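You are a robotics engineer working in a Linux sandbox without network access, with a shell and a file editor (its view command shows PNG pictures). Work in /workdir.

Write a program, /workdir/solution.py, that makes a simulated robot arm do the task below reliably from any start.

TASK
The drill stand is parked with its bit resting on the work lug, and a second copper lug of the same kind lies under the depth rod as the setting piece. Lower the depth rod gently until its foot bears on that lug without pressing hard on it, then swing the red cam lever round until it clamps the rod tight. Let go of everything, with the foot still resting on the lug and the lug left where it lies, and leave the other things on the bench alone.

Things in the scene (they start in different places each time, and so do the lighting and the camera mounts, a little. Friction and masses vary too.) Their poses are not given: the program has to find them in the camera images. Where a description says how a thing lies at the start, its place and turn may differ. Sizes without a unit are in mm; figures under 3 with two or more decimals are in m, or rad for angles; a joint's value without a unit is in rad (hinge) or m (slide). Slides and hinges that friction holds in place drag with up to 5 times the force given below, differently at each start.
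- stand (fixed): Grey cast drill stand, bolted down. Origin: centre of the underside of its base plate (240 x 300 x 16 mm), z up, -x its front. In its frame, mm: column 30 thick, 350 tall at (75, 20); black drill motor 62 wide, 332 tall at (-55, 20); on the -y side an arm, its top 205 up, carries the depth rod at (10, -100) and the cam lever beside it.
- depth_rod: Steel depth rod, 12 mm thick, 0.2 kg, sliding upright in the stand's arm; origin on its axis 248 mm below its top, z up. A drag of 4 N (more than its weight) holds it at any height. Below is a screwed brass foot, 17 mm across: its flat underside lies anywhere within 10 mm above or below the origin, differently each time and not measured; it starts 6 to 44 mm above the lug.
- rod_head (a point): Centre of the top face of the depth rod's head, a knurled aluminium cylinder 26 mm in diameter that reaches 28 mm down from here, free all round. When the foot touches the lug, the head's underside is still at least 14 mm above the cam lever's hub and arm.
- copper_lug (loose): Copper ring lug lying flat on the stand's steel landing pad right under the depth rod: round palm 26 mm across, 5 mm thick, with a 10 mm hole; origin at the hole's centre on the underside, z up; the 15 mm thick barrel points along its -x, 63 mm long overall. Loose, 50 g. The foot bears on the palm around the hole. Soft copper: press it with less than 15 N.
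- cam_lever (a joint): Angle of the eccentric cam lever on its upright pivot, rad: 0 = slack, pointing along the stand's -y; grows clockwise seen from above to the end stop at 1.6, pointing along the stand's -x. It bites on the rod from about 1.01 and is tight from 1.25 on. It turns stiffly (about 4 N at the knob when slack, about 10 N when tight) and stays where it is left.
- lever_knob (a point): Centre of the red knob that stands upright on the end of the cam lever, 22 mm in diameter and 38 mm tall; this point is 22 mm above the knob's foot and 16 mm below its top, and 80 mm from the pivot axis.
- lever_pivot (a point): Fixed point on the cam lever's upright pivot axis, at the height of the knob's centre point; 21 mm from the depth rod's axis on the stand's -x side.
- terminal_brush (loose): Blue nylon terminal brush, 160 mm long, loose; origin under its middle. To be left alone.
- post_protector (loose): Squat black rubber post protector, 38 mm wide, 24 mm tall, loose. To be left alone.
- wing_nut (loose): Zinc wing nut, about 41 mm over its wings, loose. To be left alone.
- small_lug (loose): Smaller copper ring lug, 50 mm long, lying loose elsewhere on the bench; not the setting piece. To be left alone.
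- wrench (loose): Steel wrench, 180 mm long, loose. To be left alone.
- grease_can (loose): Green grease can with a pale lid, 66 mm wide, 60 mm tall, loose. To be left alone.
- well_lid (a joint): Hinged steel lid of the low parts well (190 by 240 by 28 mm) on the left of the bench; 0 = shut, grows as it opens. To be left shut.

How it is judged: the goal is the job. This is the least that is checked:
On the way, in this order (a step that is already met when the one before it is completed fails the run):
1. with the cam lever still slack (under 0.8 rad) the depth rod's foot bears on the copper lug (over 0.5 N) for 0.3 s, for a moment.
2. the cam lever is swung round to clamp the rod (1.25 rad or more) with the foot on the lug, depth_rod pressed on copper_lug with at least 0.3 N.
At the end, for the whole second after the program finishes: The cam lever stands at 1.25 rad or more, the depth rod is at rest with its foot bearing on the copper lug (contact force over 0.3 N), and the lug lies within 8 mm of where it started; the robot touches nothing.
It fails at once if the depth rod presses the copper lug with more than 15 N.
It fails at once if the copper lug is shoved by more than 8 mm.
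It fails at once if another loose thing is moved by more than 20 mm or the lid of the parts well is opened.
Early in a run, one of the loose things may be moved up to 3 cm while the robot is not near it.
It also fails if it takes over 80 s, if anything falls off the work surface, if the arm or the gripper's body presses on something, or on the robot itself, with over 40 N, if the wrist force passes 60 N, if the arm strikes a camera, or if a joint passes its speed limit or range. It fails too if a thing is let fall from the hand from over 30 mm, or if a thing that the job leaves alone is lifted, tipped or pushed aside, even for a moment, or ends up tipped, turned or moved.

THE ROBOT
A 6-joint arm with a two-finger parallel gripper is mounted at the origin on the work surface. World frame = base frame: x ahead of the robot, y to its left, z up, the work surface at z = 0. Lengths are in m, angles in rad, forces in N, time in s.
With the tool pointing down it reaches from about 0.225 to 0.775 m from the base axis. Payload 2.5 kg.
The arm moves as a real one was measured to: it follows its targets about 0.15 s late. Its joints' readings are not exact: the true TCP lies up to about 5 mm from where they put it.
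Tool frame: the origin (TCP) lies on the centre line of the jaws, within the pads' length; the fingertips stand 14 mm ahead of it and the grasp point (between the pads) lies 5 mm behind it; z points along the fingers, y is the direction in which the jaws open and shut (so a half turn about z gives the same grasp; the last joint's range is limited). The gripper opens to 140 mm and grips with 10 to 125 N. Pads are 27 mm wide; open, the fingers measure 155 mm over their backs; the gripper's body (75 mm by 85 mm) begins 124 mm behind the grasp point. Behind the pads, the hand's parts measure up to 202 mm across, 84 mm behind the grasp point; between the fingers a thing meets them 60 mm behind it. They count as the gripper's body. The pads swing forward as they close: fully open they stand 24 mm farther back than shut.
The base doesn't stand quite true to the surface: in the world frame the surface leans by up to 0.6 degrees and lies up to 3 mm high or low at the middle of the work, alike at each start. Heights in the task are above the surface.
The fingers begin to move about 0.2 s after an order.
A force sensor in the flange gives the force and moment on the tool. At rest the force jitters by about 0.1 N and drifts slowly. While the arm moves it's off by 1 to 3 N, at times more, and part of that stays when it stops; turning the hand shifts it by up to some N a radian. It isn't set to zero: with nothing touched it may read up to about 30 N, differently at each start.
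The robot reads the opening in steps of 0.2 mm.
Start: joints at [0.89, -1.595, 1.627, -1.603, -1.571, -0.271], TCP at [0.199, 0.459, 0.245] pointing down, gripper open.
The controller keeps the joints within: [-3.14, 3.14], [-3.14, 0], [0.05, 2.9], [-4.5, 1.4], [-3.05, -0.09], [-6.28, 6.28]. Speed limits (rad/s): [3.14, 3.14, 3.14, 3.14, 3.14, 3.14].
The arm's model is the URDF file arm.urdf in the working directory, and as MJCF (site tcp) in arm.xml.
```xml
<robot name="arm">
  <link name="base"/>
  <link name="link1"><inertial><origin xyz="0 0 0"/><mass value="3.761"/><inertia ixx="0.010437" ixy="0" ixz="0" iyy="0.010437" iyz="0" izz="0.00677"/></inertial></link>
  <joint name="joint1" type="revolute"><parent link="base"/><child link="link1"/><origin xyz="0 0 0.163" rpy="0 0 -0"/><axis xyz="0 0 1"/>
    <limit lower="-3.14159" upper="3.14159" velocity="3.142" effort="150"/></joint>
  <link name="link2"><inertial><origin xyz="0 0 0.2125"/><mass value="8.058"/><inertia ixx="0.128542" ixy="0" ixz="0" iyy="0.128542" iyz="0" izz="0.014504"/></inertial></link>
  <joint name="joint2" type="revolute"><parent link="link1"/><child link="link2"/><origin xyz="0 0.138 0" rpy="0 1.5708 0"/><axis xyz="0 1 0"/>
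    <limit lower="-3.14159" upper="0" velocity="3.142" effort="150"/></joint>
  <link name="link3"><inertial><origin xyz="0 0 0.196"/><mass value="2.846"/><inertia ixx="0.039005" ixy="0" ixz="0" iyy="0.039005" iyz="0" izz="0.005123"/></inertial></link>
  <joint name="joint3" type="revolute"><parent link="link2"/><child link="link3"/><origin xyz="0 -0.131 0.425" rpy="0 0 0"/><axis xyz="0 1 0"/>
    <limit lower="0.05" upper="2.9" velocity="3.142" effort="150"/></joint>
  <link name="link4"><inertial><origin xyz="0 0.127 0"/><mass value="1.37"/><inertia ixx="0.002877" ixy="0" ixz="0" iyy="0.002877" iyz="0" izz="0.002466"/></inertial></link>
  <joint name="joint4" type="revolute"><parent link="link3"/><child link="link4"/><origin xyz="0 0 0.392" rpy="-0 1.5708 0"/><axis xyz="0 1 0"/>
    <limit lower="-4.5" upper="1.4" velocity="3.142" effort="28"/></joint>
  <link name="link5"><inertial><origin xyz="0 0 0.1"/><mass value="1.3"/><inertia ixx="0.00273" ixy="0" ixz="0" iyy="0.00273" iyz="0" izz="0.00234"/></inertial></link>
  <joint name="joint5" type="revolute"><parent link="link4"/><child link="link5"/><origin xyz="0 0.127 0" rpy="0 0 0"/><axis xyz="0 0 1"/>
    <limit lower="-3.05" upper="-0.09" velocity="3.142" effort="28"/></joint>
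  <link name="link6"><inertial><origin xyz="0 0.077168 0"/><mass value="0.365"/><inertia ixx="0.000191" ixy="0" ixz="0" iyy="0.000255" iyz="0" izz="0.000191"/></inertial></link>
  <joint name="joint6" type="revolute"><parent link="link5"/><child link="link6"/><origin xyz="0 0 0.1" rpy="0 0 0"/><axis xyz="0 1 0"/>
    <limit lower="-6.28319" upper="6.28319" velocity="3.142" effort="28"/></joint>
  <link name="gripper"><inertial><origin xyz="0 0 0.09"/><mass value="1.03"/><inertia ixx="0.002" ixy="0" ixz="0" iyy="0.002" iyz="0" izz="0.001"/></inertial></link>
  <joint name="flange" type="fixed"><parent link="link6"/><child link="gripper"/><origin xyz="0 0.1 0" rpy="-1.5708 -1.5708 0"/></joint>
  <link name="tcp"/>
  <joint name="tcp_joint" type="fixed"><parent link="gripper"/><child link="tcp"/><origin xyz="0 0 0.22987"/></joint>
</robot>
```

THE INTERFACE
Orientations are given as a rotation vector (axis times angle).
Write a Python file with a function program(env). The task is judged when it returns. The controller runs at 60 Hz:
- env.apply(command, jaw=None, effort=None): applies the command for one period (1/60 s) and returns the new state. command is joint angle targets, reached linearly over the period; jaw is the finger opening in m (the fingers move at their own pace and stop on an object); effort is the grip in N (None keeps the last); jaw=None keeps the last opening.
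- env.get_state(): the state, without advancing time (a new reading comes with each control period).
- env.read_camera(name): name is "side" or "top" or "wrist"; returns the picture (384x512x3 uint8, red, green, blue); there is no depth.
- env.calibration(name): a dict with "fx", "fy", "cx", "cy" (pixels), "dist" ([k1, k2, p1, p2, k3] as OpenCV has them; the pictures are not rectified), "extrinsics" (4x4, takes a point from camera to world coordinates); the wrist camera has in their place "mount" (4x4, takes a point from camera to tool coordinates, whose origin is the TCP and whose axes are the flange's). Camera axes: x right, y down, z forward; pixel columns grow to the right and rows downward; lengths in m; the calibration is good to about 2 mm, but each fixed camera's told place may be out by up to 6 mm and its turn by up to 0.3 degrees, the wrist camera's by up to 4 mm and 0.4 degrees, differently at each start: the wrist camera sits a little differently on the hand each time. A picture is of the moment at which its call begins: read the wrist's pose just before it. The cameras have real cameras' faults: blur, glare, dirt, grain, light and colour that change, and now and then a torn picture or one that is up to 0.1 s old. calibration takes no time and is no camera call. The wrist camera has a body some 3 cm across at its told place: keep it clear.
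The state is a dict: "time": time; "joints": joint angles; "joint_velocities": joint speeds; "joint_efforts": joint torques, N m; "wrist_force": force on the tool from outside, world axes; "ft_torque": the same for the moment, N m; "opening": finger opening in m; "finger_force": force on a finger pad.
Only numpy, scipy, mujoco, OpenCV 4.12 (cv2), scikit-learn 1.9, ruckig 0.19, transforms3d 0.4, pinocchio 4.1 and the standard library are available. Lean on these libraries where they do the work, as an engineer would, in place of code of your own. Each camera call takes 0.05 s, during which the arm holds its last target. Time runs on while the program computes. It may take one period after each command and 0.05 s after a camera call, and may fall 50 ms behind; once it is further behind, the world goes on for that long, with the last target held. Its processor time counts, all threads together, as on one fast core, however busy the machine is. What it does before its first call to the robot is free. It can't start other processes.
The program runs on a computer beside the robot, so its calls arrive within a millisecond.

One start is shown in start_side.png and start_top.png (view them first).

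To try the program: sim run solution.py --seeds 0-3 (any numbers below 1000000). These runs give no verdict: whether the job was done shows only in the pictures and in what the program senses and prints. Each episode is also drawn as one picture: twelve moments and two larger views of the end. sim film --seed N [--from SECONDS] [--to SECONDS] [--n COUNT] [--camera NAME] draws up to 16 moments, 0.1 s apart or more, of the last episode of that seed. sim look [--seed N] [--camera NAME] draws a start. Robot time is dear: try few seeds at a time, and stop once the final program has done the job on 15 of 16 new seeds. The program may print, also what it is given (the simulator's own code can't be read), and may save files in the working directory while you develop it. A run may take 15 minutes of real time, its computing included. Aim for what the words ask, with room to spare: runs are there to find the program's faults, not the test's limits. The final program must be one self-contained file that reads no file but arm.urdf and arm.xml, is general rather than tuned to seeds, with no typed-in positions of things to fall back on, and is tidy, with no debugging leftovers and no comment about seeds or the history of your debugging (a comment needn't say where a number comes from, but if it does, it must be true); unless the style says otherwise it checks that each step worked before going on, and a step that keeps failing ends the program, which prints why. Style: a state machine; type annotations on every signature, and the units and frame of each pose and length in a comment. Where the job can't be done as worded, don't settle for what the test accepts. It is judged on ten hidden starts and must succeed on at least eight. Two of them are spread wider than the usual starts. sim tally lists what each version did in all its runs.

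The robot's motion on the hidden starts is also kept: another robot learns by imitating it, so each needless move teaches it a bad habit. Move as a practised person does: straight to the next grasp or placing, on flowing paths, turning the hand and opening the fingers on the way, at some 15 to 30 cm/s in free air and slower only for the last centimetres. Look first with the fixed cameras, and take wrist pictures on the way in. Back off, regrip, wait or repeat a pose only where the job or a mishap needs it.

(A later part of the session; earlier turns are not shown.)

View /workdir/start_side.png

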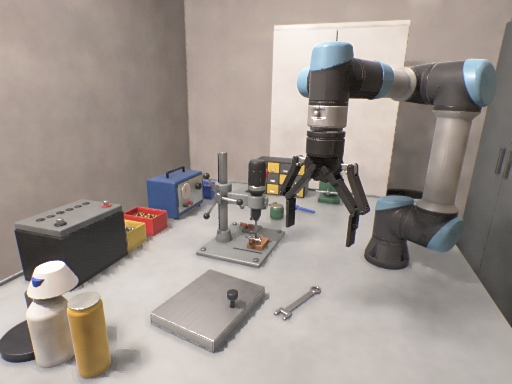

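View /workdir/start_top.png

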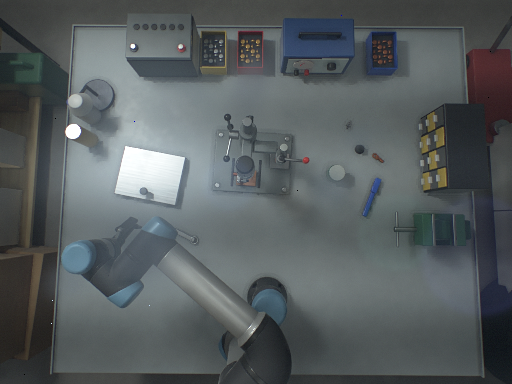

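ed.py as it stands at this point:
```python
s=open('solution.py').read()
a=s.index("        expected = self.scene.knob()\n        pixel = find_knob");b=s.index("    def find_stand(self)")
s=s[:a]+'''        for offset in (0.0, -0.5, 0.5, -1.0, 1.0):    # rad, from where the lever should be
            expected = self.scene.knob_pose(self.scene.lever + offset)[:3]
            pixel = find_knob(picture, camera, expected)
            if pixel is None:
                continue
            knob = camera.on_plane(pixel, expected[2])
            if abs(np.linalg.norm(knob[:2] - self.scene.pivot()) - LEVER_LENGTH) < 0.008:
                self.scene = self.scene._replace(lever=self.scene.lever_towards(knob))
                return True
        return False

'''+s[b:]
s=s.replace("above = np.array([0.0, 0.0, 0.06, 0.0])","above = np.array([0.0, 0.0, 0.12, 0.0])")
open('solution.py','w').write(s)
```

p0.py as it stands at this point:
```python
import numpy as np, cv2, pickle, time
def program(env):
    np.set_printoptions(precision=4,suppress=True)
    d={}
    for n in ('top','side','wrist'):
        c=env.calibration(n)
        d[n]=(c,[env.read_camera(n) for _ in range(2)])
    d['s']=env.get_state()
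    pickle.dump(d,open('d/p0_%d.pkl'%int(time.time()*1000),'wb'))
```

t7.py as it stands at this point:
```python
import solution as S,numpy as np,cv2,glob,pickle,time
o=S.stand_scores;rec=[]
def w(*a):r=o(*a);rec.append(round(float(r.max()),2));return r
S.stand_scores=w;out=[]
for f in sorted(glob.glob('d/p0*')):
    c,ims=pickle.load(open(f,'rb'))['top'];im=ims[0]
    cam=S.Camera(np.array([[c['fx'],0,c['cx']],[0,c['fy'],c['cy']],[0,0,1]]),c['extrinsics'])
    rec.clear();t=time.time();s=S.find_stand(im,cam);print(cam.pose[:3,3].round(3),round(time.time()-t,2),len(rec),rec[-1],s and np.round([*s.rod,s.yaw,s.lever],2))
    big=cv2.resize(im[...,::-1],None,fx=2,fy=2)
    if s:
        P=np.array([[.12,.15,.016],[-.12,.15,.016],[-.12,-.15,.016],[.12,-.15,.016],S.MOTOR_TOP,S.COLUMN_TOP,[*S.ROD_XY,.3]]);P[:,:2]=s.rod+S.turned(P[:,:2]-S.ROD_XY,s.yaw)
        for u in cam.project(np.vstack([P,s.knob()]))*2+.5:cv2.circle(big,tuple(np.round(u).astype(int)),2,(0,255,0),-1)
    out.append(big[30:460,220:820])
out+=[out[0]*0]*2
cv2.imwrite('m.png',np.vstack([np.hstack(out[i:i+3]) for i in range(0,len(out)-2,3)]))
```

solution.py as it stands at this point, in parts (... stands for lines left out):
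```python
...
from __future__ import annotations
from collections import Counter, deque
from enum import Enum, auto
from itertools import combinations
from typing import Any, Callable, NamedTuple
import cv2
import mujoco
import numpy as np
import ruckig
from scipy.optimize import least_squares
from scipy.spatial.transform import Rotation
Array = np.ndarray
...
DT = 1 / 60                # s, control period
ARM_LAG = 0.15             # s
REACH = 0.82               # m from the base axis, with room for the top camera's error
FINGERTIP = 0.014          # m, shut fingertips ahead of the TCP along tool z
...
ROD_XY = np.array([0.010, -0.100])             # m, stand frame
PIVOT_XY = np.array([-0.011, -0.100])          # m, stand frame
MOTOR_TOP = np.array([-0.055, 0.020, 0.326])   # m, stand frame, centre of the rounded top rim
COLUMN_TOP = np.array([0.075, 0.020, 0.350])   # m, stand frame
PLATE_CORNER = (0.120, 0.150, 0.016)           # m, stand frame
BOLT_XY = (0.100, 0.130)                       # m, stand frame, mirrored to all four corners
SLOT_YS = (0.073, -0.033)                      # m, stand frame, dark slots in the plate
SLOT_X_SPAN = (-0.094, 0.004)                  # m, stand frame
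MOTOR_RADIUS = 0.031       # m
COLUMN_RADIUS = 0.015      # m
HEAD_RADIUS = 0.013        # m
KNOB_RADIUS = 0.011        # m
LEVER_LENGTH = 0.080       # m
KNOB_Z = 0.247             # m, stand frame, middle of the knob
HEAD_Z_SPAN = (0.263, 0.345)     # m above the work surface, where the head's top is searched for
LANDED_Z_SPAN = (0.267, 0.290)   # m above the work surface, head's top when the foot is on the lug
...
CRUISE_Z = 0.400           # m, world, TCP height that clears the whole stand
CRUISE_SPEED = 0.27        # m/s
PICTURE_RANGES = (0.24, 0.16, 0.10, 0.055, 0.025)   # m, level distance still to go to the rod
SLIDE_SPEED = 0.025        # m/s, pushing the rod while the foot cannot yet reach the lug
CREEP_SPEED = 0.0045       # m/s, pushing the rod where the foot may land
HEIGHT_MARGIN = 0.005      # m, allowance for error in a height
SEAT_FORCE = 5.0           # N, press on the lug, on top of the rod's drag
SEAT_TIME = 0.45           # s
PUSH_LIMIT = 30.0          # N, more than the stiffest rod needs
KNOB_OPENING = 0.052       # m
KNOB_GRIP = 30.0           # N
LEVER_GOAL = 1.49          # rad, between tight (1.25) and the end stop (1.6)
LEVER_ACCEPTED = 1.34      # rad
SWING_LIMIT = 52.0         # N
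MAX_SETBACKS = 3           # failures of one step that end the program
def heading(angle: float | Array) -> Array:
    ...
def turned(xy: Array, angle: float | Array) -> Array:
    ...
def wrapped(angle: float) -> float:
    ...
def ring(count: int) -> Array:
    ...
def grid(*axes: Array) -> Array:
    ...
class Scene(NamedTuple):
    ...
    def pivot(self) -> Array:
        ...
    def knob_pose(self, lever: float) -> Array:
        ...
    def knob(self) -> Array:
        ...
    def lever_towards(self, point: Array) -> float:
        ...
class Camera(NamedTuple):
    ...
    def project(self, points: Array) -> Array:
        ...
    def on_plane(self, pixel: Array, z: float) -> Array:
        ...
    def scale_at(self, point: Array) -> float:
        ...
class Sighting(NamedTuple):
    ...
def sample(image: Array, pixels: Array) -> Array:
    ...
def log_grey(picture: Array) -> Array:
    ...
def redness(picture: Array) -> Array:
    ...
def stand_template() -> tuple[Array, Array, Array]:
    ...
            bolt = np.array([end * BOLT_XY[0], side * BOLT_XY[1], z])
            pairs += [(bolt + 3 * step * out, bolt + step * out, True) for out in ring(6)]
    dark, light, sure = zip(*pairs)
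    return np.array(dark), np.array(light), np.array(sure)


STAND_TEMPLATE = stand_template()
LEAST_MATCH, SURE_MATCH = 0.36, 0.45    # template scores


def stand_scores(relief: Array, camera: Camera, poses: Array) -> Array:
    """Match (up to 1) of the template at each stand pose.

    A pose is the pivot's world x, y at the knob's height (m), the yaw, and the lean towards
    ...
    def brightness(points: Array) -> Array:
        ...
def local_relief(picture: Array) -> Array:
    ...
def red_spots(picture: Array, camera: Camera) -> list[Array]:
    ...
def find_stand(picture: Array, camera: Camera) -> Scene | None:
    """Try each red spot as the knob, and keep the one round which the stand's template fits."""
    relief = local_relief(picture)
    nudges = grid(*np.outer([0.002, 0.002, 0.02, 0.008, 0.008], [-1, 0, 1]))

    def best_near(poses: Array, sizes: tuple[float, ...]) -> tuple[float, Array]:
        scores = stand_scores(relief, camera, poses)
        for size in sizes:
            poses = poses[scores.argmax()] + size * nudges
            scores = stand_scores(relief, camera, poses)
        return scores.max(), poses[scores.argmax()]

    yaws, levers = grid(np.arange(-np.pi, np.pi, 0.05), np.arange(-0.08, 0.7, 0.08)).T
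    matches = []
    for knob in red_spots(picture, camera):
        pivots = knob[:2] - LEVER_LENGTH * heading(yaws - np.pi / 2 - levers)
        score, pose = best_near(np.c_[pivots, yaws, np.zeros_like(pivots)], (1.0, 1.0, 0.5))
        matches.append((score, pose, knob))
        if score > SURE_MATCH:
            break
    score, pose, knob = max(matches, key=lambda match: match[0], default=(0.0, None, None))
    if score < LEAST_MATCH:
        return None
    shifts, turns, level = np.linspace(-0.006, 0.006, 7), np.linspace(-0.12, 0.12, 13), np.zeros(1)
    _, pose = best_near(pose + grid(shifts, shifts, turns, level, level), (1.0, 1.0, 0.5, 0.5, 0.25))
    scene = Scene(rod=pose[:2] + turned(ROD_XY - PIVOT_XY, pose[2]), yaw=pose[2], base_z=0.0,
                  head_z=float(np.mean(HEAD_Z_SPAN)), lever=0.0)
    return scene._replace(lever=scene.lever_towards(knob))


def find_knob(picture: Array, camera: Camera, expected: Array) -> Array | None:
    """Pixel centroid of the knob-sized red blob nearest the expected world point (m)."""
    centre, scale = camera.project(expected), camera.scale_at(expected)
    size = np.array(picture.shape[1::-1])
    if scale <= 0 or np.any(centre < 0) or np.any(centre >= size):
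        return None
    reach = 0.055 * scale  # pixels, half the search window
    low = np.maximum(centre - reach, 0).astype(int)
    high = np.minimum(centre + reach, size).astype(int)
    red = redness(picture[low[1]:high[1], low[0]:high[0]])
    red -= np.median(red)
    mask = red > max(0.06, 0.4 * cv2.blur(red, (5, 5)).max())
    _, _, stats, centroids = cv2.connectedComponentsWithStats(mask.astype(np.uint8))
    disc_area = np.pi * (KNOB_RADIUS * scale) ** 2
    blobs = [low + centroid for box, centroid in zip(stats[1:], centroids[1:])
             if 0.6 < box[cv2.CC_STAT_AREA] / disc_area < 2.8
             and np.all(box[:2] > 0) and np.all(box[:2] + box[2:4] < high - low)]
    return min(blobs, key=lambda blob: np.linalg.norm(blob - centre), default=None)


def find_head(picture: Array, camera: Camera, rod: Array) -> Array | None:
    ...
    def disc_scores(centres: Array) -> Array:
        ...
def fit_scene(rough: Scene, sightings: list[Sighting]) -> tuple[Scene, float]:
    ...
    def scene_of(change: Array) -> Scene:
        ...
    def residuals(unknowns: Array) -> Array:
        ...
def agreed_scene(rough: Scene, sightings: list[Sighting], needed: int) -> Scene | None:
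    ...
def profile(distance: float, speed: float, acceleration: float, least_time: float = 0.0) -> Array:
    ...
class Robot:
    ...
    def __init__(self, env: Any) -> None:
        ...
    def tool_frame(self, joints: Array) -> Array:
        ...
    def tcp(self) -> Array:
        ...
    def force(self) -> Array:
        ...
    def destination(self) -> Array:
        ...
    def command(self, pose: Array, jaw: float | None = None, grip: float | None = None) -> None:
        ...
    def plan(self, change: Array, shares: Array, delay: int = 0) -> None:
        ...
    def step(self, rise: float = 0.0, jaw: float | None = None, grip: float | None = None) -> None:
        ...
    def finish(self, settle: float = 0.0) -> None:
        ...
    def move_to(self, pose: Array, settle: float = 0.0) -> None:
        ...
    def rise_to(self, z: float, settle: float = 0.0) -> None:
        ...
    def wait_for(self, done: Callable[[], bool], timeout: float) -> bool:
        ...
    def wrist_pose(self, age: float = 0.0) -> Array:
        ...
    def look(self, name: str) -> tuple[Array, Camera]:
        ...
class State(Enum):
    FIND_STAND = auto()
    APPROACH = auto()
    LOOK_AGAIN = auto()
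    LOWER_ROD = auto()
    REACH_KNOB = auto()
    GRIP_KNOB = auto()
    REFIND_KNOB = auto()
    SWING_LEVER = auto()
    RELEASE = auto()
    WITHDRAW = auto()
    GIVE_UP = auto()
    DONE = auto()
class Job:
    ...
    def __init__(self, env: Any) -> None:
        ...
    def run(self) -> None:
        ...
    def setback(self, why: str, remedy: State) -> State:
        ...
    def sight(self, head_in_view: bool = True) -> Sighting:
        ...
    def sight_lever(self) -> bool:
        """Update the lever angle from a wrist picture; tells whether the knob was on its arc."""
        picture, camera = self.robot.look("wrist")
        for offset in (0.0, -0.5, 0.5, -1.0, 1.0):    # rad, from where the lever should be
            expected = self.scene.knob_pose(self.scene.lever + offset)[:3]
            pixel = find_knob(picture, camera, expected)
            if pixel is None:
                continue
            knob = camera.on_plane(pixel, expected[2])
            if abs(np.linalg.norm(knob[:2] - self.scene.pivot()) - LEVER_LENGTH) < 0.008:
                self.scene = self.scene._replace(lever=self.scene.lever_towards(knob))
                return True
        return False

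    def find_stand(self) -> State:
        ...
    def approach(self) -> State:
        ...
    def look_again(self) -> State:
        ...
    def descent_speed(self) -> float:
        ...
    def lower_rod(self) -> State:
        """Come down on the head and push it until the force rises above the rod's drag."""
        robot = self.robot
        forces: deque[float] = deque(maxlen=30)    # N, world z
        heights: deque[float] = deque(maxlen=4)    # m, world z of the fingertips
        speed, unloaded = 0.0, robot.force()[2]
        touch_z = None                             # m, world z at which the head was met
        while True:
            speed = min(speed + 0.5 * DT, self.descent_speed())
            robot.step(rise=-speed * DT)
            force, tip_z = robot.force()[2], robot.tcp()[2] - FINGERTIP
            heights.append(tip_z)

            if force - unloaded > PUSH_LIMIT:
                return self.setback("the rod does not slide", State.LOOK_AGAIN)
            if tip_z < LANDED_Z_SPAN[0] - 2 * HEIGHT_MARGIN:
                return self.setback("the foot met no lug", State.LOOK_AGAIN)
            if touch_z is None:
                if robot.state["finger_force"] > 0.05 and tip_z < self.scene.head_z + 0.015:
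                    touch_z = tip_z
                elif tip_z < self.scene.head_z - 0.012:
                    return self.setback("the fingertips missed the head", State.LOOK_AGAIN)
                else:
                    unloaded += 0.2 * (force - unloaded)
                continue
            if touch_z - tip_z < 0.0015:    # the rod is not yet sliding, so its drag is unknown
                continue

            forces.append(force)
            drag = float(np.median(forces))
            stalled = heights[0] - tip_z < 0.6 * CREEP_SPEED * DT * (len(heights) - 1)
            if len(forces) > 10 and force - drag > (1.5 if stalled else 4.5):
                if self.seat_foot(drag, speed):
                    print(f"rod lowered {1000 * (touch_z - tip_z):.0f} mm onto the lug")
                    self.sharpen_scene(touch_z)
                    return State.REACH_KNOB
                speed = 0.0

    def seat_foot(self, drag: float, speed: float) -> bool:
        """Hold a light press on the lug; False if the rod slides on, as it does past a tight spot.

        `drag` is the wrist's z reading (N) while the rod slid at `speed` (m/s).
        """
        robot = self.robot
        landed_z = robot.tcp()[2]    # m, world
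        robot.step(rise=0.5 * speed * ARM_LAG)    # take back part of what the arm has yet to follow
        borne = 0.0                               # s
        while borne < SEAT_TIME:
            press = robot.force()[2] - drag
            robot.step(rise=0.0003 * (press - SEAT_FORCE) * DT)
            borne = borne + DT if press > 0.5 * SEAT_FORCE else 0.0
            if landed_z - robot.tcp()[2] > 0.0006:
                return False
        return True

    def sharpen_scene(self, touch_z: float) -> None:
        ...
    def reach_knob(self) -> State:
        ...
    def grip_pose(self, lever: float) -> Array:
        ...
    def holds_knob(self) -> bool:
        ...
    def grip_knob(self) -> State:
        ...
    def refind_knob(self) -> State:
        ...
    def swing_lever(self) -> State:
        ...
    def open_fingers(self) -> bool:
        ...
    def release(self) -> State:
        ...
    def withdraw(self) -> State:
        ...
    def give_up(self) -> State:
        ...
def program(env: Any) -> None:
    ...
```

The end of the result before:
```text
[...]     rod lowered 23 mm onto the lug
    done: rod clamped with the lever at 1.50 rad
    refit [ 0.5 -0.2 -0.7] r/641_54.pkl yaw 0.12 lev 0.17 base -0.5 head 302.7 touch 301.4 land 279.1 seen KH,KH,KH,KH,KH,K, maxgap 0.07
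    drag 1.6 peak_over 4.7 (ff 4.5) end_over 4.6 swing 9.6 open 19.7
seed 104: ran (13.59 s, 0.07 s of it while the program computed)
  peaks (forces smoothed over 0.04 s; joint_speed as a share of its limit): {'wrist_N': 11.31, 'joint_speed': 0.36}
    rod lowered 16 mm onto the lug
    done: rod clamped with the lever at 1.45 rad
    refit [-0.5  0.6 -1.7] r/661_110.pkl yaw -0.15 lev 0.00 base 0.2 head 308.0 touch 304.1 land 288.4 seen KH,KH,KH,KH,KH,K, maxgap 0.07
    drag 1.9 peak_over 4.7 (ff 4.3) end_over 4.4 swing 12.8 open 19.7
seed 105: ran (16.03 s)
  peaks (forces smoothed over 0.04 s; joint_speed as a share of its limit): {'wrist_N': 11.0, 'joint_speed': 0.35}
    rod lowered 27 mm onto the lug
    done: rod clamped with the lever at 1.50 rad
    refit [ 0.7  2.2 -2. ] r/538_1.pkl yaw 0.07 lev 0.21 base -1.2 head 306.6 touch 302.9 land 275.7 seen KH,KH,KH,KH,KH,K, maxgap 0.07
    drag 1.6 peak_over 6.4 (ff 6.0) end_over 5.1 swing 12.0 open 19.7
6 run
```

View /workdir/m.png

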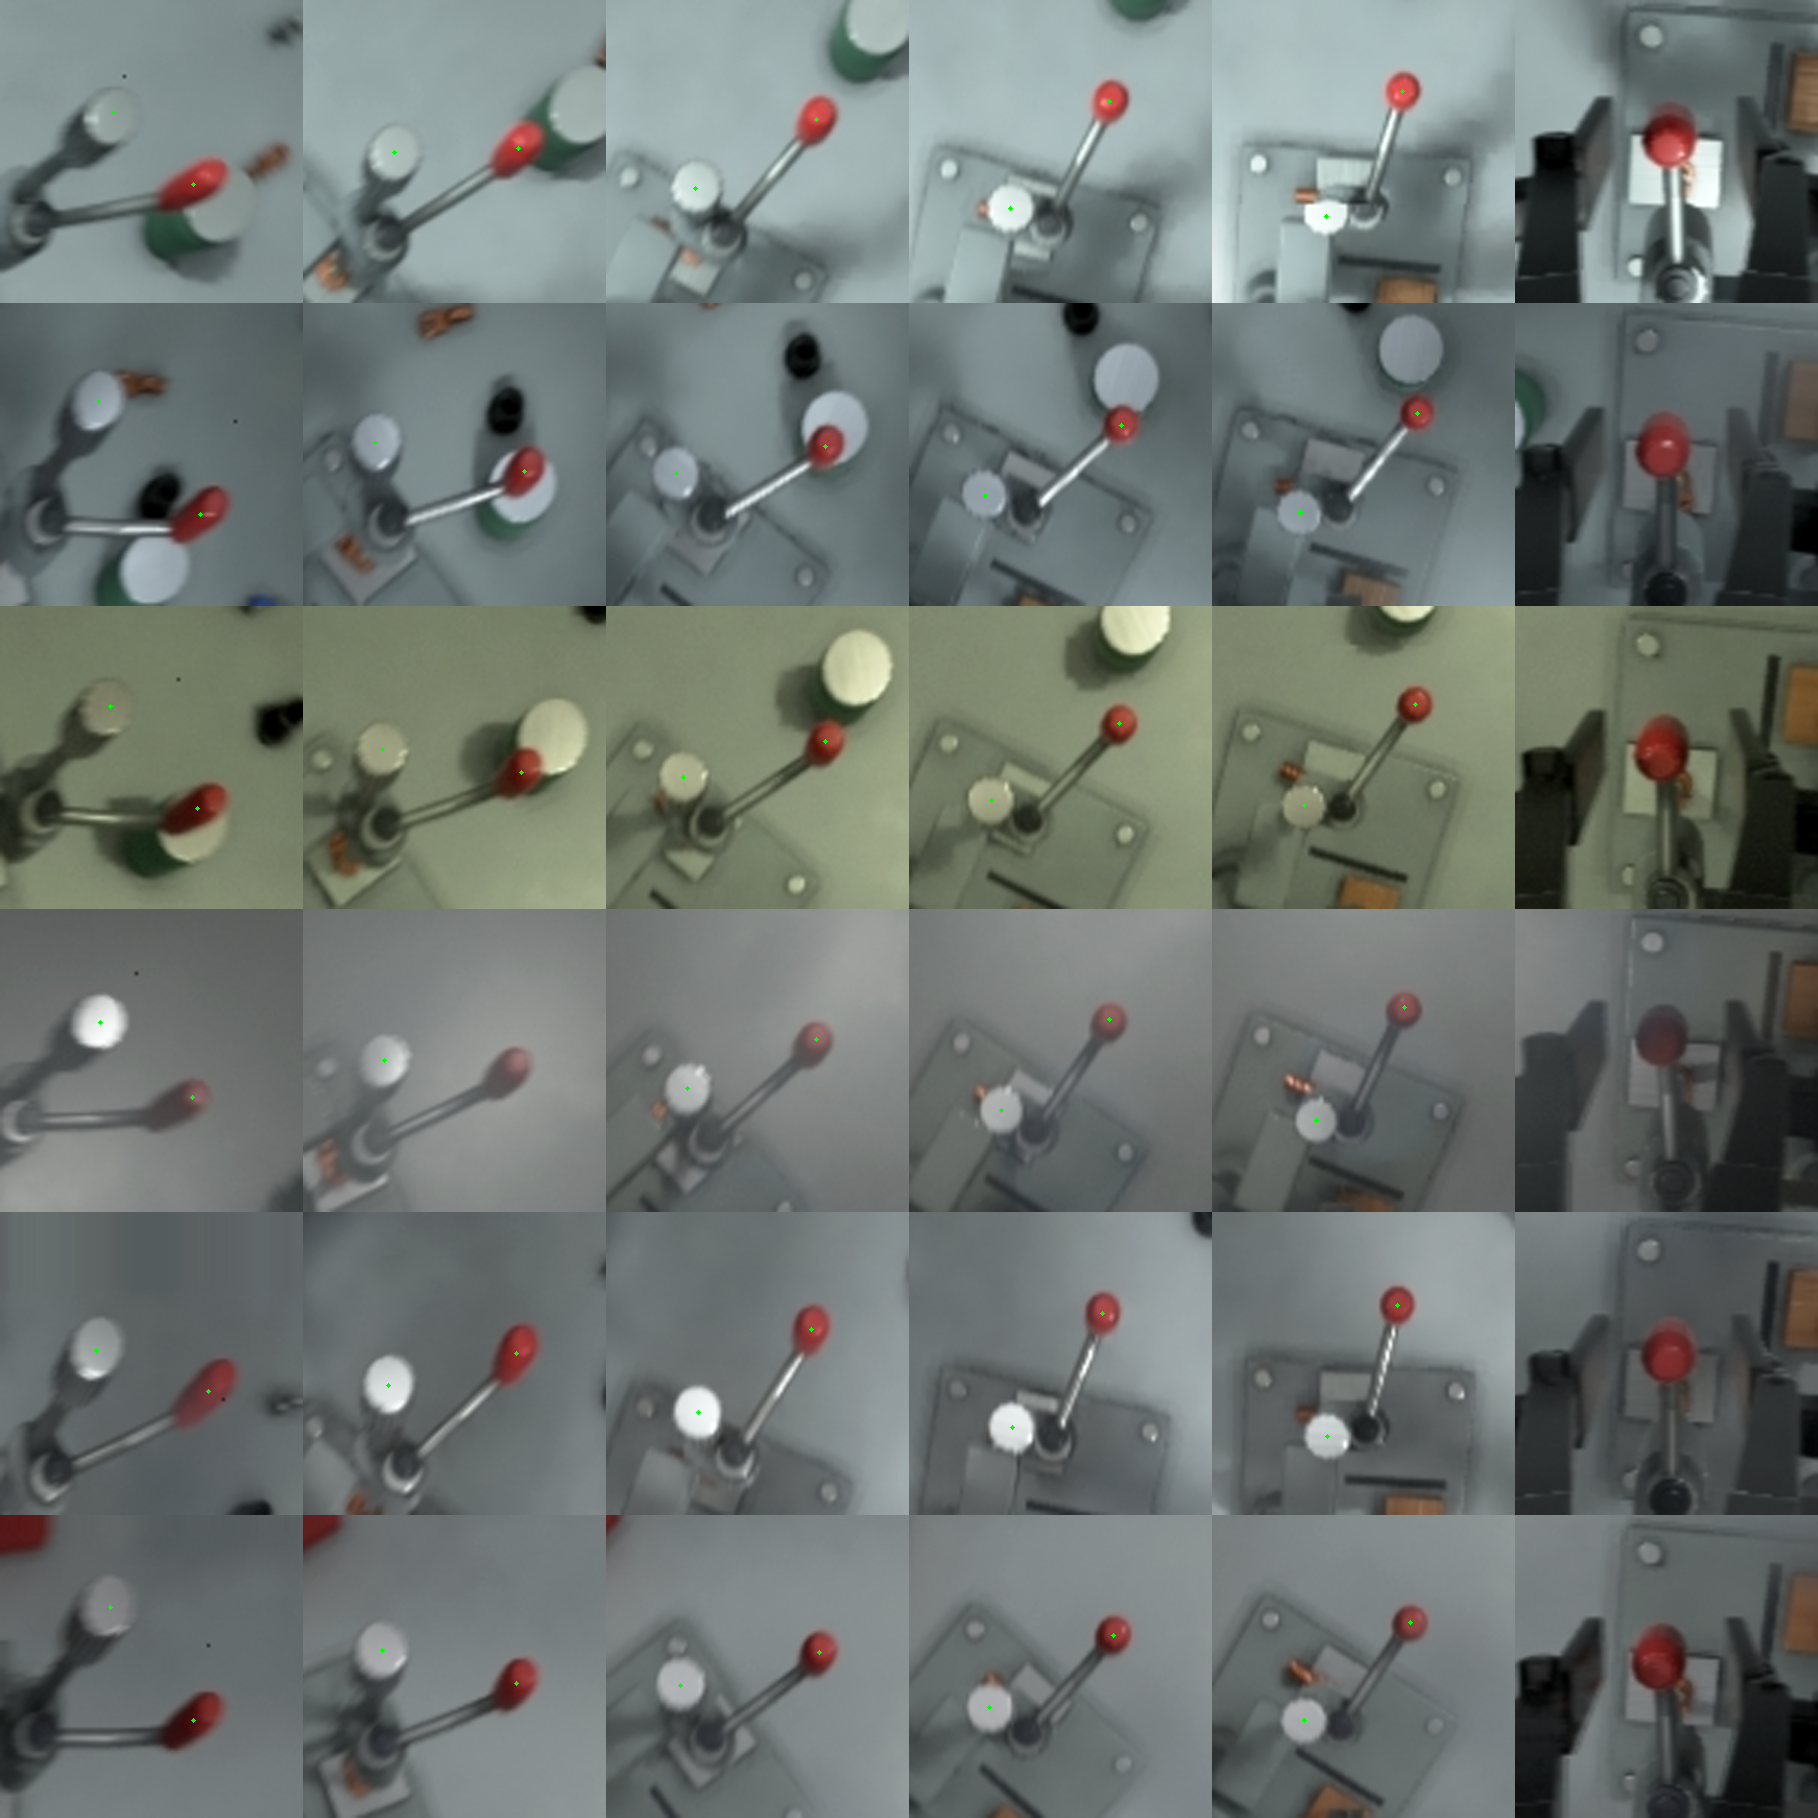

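```bash
cd /workdir; cat > ed.py <<'E'
s=open('solution.py').read()
def R(a,b):
    global s
    assert s.count(a)==1,(a,s.count(a));s=s.replace(a,b)
R("max(0.06, 0.4","max(0.02, 0.4")
R("self.scene.head_z + 0.015","self.scene.head_z + 0.02");R("self.scene.head_z - 0.012","self.scene.head_z - 0.02")
R('''                if self.seat_foot(drag, speed):
                    print(f"rod lowered {1000 * (touch_z - tip_z):.0f} mm onto the lug")
''','''                press = self.seat_foot(drag, speed)
                if press is not None:
                    print(f"rod lowered {1000 * (touch_z - tip_z):.0f} mm onto the lug, "
                          f"pressing it with at most {press:.1f} N")
''')
R('''speed: float) -> bool:
        """Hold a light press on the lug; False if the rod slides on, as it does past a tight spot.

        `drag` is the wrist's z reading (N) while the rod slid at `speed` (m/s).
''','''speed: float) -> float | None:
        """Hold a light press on the lug and return its peak (N), or None if the rod slides on.

        `drag` is the wrist's world z reading (N) while the rod slid at `speed` (m/s).
''')
R("        borne = 0.0                               # s\n","        borne, peak = 0.0, 0.0                    # s, N\n")
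R("            press = robot.force()[2] - drag\n","            press = robot.force()[2] - drag\n            peak = max(peak, press)\n")
R('''> 0.0006:
                return False
        return True''','''> 0.0006:
                return None
        return peak''')
open('solution.py','w').write(s)
E
python ed.py; python - <<'E'
import pickle,glob,numpy as np,solution as S
for f in sorted(glob.glob('r/*')):
    d=pickle.load(open(f,'rb'));o=[]
    for (n,im,cam,st,sc),(k,h) in zip(d['pics'][1:],d['fits'][-1][0]+[(None,None)]):
        u=S.find_knob(im,S.Camera(*cam),S.Scene(*sc).knob());o.append('miss' if u is None else 'ok' if k is None else round(float(np.linalg.norm(u-k)),1))
    print(o)
E
sim run solution.py --seeds 2000-2007 | grep -v printed
```

```text
[0.0, 0.0, 0.0, 0.0, 0.0, 0.0, 'ok']
[0.0, 0.0, 0.0, 0.0, 0.0, 0.0, 'ok']
[0.0, 0.0, 0.0, 0.0, 0.0, 0.0, 'ok']
[1.5, 'ok', 0.4, 0.0, 0.0, 0.0, 'ok']
[0.0, 0.0, 0.0, 0.0, 0.0, 0.0, 'ok']
[0.0, 0.0, 0.0, 0.0, 0.0, 0.4, 'ok']
seed 2000: ran (17.27 s)
  peaks (forces smoothed over 0.04 s; joint_speed as a share of its limit): {'wrist_N': 10.7, 'joint_speed': 0.34}
    rod lowered 32 mm onto the lug, pressing it with at most 4.8 N
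    done: rod clamped with the lever at 1.46 rad
seed 2001: ran (15.67 s)
  peaks (forces smoothed over 0.04 s; joint_speed as a share of its limit): {'wrist_N': 9.15, 'joint_speed': 0.35}
    rod lowered 28 mm onto the lug, pressing it with at most 4.7 N
    done: rod clamped with the lever at 1.42 rad
seed 2002: ran (15.97 s, 0.81 s of it while the program computed)
  peaks (forces smoothed over 0.04 s; joint_speed as a share of its limit): {'wrist_N': 6.62, 'joint_speed': 0.35}
    rod lowered 21 mm onto the lug, pressing it with at most 4.4 N
    done: rod clamped with the lever at 1.45 rad
seed 2003: ran (14.43 s, 0.05 s of it while the program computed)
  peaks (forces smoothed over 0.04 s; joint_speed as a share of its limit): {'wrist_N': 10.73, 'joint_speed': 0.34}
    rod lowered 25 mm onto the lug, pressing it with at most 4.9 N
    done: rod clamped with the lever at 1.45 rad
seed 2004: ran (15.63 s)
  peaks (forces smoothed over 0.04 s; joint_speed as a share of its limit): {'wrist_N': 11.65, 'joint_speed': 0.33}
    rod lowered 31 mm onto the lug, pressing it with at most 4.8 N
    done: rod clamped with the lever at 1.44 rad
seed 2005: ran (15.9 s)
  peaks (forces smoothed over 0.04 s; joint_speed as a share of its limit): {'wrist_N': 11.34, 'joint_speed': 0.32}
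    rod lowered 37 mm onto the lug, pressing it with at most 4.4 N
    done: rod clamped with the lever at 1.49 rad
seed 2006: ran (13.73 s)
  peaks (forces smoothed over 0.04 s; joint_speed as a share of its limit): {'wrist_N': 6.76, 'joint_speed': 0.35}
    rod lowered 10 mm onto the lug, pressing it with at most 4.7 N
    done: rod clamped with the lever at 1.43 rad
seed 2007: ran (16.92 s)
  peaks (forces smoothed over 0.04 s; joint_speed as a share of its limit): {'wrist_N': 12.21, 'joint_speed': 0.35}
    rod lowered 27 mm onto the lug, pressing it with at most 6.0 N
    done: rod clamped with the lever at 1.49 rad
seed 2000 drawn, picture: /workdir/pics/film_37_2000.png
seed 2001 drawn, picture: /workdir/pics/film_37_2001.png
seed 2002 drawn, picture: /workdir/pics/film_37_2002.png
seed 2003 drawn, picture: /workdir/pics/film_37_2003.png
seed 2004 drawn, picture: /workdir/pics/film_37_2004.png
seed 2005 drawn, picture: /workdir/pics/film_37_2005.png
seed 2006 drawn, picture: /workdir/pics/film_37_2006.png
seed 2007 drawn, picture: /workdir/pics/film_37_2007.png
8 run
```

```bash
cd /workdir; sim run p0.py --seeds 2002 | tail -1; sed -i 's/len(rec),rec\[-1\]/rec[3::4],rec[-1]/' t7.py; python t7.py | tail -1
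```

View /workdir/pics/film_37_2002.png

```text
1 run
[0.266 0.027 1.512] 0.89 [0.42, 0.21, 0.17, 0.17, 0.18, 0.19, 0.14, 0.14, 0.16, 0.15, 0.16, 0.14, 0.14, 0.18, 0.18, 0.18, 0.17, 0.17, 0.13, 0.23, 0.21, 0.18, 0.14, 0.17, 0.42] 0.42 [0.65 0.08 0.22 0.35]
```

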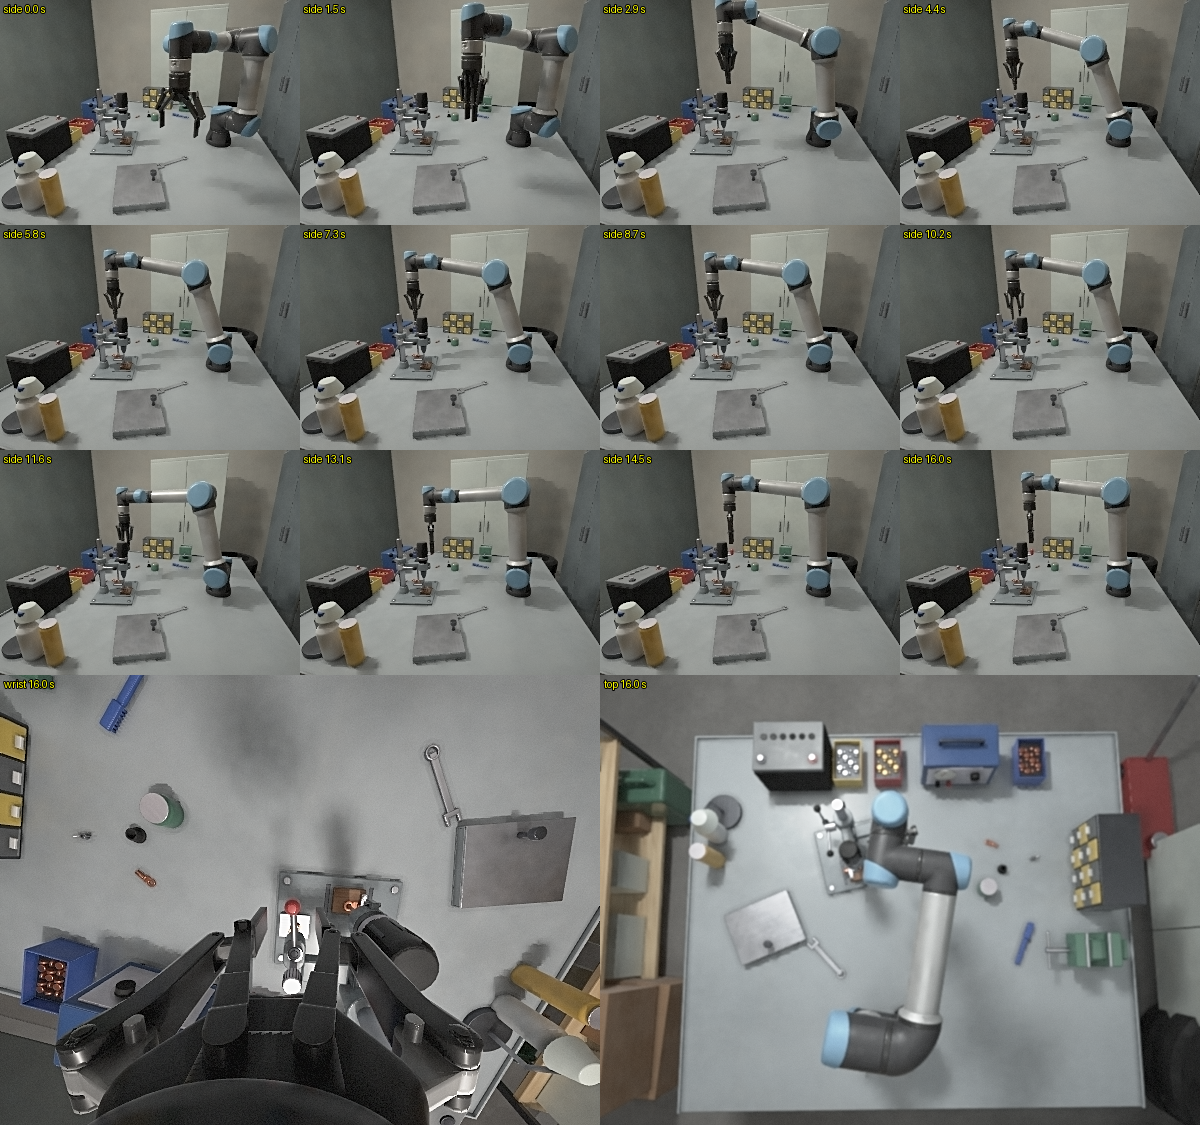

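```bash
cd /workdir; sed -i 's/LEAST_MATCH, SURE_MATCH = 0.36, 0.45/LEAST_MATCH, SURE_MATCH = 0.28, 0.40/' solution.py; sim run solution.py --seeds 3000-3007 | grep -v -e printed -e drawn; sim run solution.py --seeds 3008-3015 | grep -v -e printed -e drawn
python -c "
import cv2,glob,numpy as np
I=[cv2.resize(cv2.imread(glob.glob(f'pics/film_*_{s}.png')[0])[850:1010,220:420],None,fx=2,fy=2) for s in range(3000,3016)]
cv2.imwrite('m.png',np.vstack([np.hstack(I[i:i+4]) for i in range(0,16,4)]))"; sim tally | tail -8
```

View /workdir/m.png

```text
seed 3000: ran (16.22 s)
  peaks (forces smoothed over 0.04 s; joint_speed as a share of its limit): {'wrist_N': 8.24, 'joint_speed': 0.36}
    rod lowered 21 mm onto the lug, pressing it with at most 4.8 N
    done: rod clamped with the lever at 1.51 rad
seed 3001: ran (16.32 s, 0.07 s of it while the program computed)
  peaks (forces smoothed over 0.04 s; joint_speed as a share of its limit): {'wrist_N': 7.44, 'joint_speed': 0.36}
    rod lowered 29 mm onto the lug, pressing it with at most 4.7 N
    knob not seen after release; going by where the hand left it
    done: rod clamped with the lever at 1.49 rad
seed 3002: ran (13.97 s)
  peaks (forces smoothed over 0.04 s; joint_speed as a share of its limit): {'wrist_N': 9.59, 'joint_speed': 0.36}
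    rod lowered 18 mm onto the lug, pressing it with at most 4.7 N
    done: rod clamped with the lever at 1.48 rad
seed 3003: ran (13.27 s)
  peaks (forces smoothed over 0.04 s; joint_speed as a share of its limit): {'wrist_N': 10.12, 'joint_speed': 0.37}
    rod lowered 16 mm onto the lug, pressing it with at most 5.6 N
    knob not seen after release; going by where the hand left it
    done: rod clamped with the lever at 1.49 rad
seed 3004: ran (13.57 s, 0.06 s of it while the program computed)
  peaks (forces smoothed over 0.04 s; joint_speed as a share of its limit): {'wrist_N': 11.39, 'joint_speed': 0.36}
    rod lowered 22 mm onto the lug, pressing it with at most 5.0 N
    done: rod clamped with the lever at 1.47 rad
seed 3005: ran (13.88 s, 0.07 s of it while the program computed)
  peaks (forces smoothed over 0.04 s; joint_speed as a share of its limit): {'wrist_N': 7.16, 'joint_speed': 0.35}
    rod lowered 11 mm onto the lug, pressing it with at most 5.5 N
    done: rod clamped with the lever at 1.48 rad
seed 3006: ran (13.88 s, 0.07 s of it while the program computed)
  peaks (forces smoothed over 0.04 s; joint_speed as a share of its limit): {'wrist_N': 7.13, 'joint_speed': 0.34}
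    rod lowered 23 mm onto the lug, pressing it with at most 6.1 N
    done: rod clamped with the lever at 1.46 rad
seed 3007: ran (14.63 s, 0.07 s of it while the program computed)
  peaks (forces smoothed over 0.04 s; joint_speed as a share of its limit): {'wrist_N': 12.62, 'joint_speed': 0.36}
    rod lowered 15 mm onto the lug, pressing it with at most 4.6 N
    done: rod clamped with the lever at 1.47 rad
8 run
seed 3008: ran (16.06 s, 0.07 s of it while the program computed)
  peaks (forces smoothed over 0.04 s; joint_speed as a share of its limit): {'wrist_N': 11.07, 'joint_speed': 0.33}
    rod lowered 34 mm onto the lug, pressing it with at most 4.4 N
    done: rod clamped with the lever at 1.49 rad
seed 3009: ran (13.89 s, 0.07 s of it while the program computed)
  peaks (forces smoothed over 0.04 s; joint_speed as a share of its limit): {'wrist_N': 11.89, 'joint_speed': 0.35}
    rod lowered 25 mm onto the lug, pressing it with at most 4.8 N
    done: rod clamped with the lever at 1.44 rad
seed 3010: ran (13.85 s)
  peaks (forces smoothed over 0.04 s; joint_speed as a share of its limit): {'wrist_N': 8.89, 'joint_speed': 0.35}
    rod lowered 8 mm onto the lug, pressing it with at most 4.7 N
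    done: rod clamped with the lever at 1.44 rad
seed 3011: ran (14.49 s, 0.07 s of it while the program computed)
  peaks (forces smoothed over 0.04 s; joint_speed as a share of its limit): {'wrist_N': 10.65, 'joint_speed': 0.33}
    rod lowered 17 mm onto the lug, pressing it with at most 4.4 N
    done: rod clamped with the lever at 1.44 rad
seed 3012: ran (14.68 s)
  peaks (forces smoothed over 0.04 s; joint_speed as a share of its limit): {'wrist_N': 7.53, 'joint_speed': 0.36}
    rod lowered 16 mm onto the lug, pressing it with at most 5.7 N
    done: rod clamped with the lever at 1.45 rad
seed 3013: ran (16.13 s)
  peaks (forces smoothed over 0.04 s; joint_speed as a share of its limit): {'wrist_N': 11.24, 'joint_speed': 0.34}
    rod lowered 30 mm onto the lug, pressing it with at most 4.8 N
    done: rod clamped with the lever at 1.43 rad
seed 3014: ran (17.73 s, 0.05 s of it while the program computed)
  peaks (forces smoothed over 0.04 s; joint_speed as a share of its limit): {'wrist_N': 7.32, 'joint_speed': 0.33}
    rod lowered 30 mm onto the lug, pressing it with at most 4.9 N
    done: rod clamped with the lever at 1.44 rad
seed 3015: ran (16.44 s, 0.07 s of it while the program computed)
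  peaks (forces smoothed over 0.04 s; joint_speed as a share of its limit): {'wrist_N': 6.94, 'joint_speed': 0.36}
    rod lowered 35 mm onto the lug, pressing it with at most 5.9 N
    done: rod clamped with the lever at 1.50 rad
8 run
version 4, p0.py: 8 runs, on seeds 11-12,21,23,36,39,42,2002; peak wrist force 0 N, highest fall 0 mm, largest shift of a thing to be left alone 0 mm
version 5, dev.py: 4 runs, on seeds 2-3,11,23; peak wrist force 28 N, highest fall 0 mm, largest shift of a thing to be left alone 0 mm
version 6, dev.py: 6 runs, on seeds 2,14,23,35,40,47; peak wrist force 15 N, highest fall 0 mm, largest shift of a thing to be left alone 0 mm
version 7, fault.py: 1 runs, on seeds 5; peak wrist force 7 N, highest fall 0 mm, largest shift of a thing to be left alone 0 mm
version 8, fault.py: 1 runs, on seeds 5; peak wrist force 13 N, highest fall 0 mm, largest shift of a thing to be left alone 0 mm
version 9, dev.py: 6 runs, on seeds 100-105; peak wrist force 11 N, highest fall 0 mm, largest shift of a thing to be left alone 0 mm
version 10, solution.py: 8 runs, on seeds 2000-2007; peak wrist force 12 N, highest fall 0 mm, largest shift of a thing to be left alone 0 mm
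version 11, solution.py as it stands: 16 runs, on seeds 3000-3015; peak wrist force 13 N, highest fall 0 mm, largest shift of a thing to be left alone 0 mm
```

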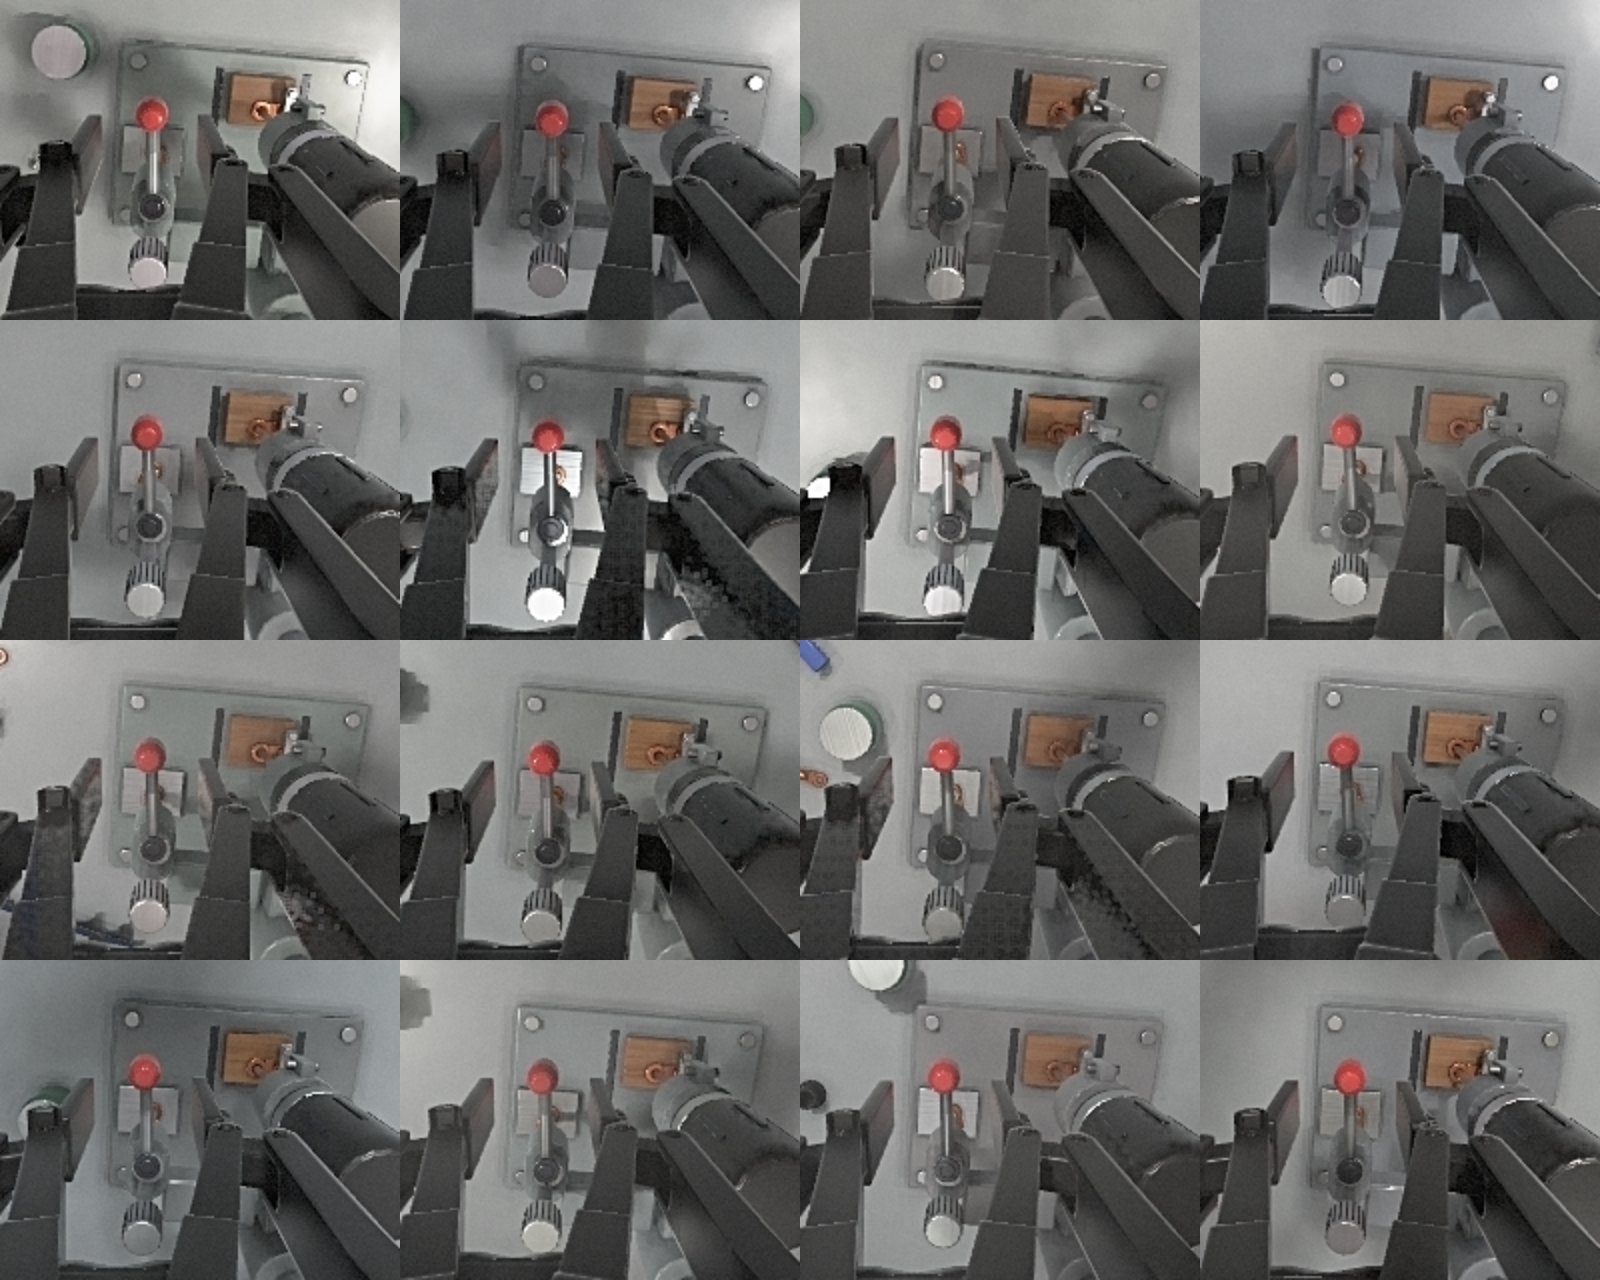

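```bash
cd /workdir; python - <<'E'
import ast,re
s=open('solution.py').read();t=ast.parse(s)
print('unannotated',[f.name for f in ast.walk(t) if isinstance(f,ast.FunctionDef) and (f.returns is None or any(a.annotation is None and a.arg!='self' for a in f.args.args))])
print('unused',[n for n in set(re.findall(r'^([A-Z_]+) =',s,re.M)) if len(re.findall(r'\b'+n+r'\b',s))<2])
print(re.findall(r'seed|pickle|debug|open\(|imwrite',s),len(s.splitlines()))
E
mkdir -p scratch; mv t[0-9]*.py p[0-9].py base.py pl.py v.py ed.py rec.py dev.py fault.py ft.py m.png m2.png d r looks scratch/; ls; sim tally | tail -1
```

```text
unannotated []
unused []
[] 764
arm.urdf
arm.xml
pics
scratch
solution.py
start_side.png
start_top.png
version 11, solution.py as it stands: 16 runs, on seeds 3000-3015; peak wrist force 13 N, highest fall 0 mm, largest shift of a thing to be left alone 0 mm
```

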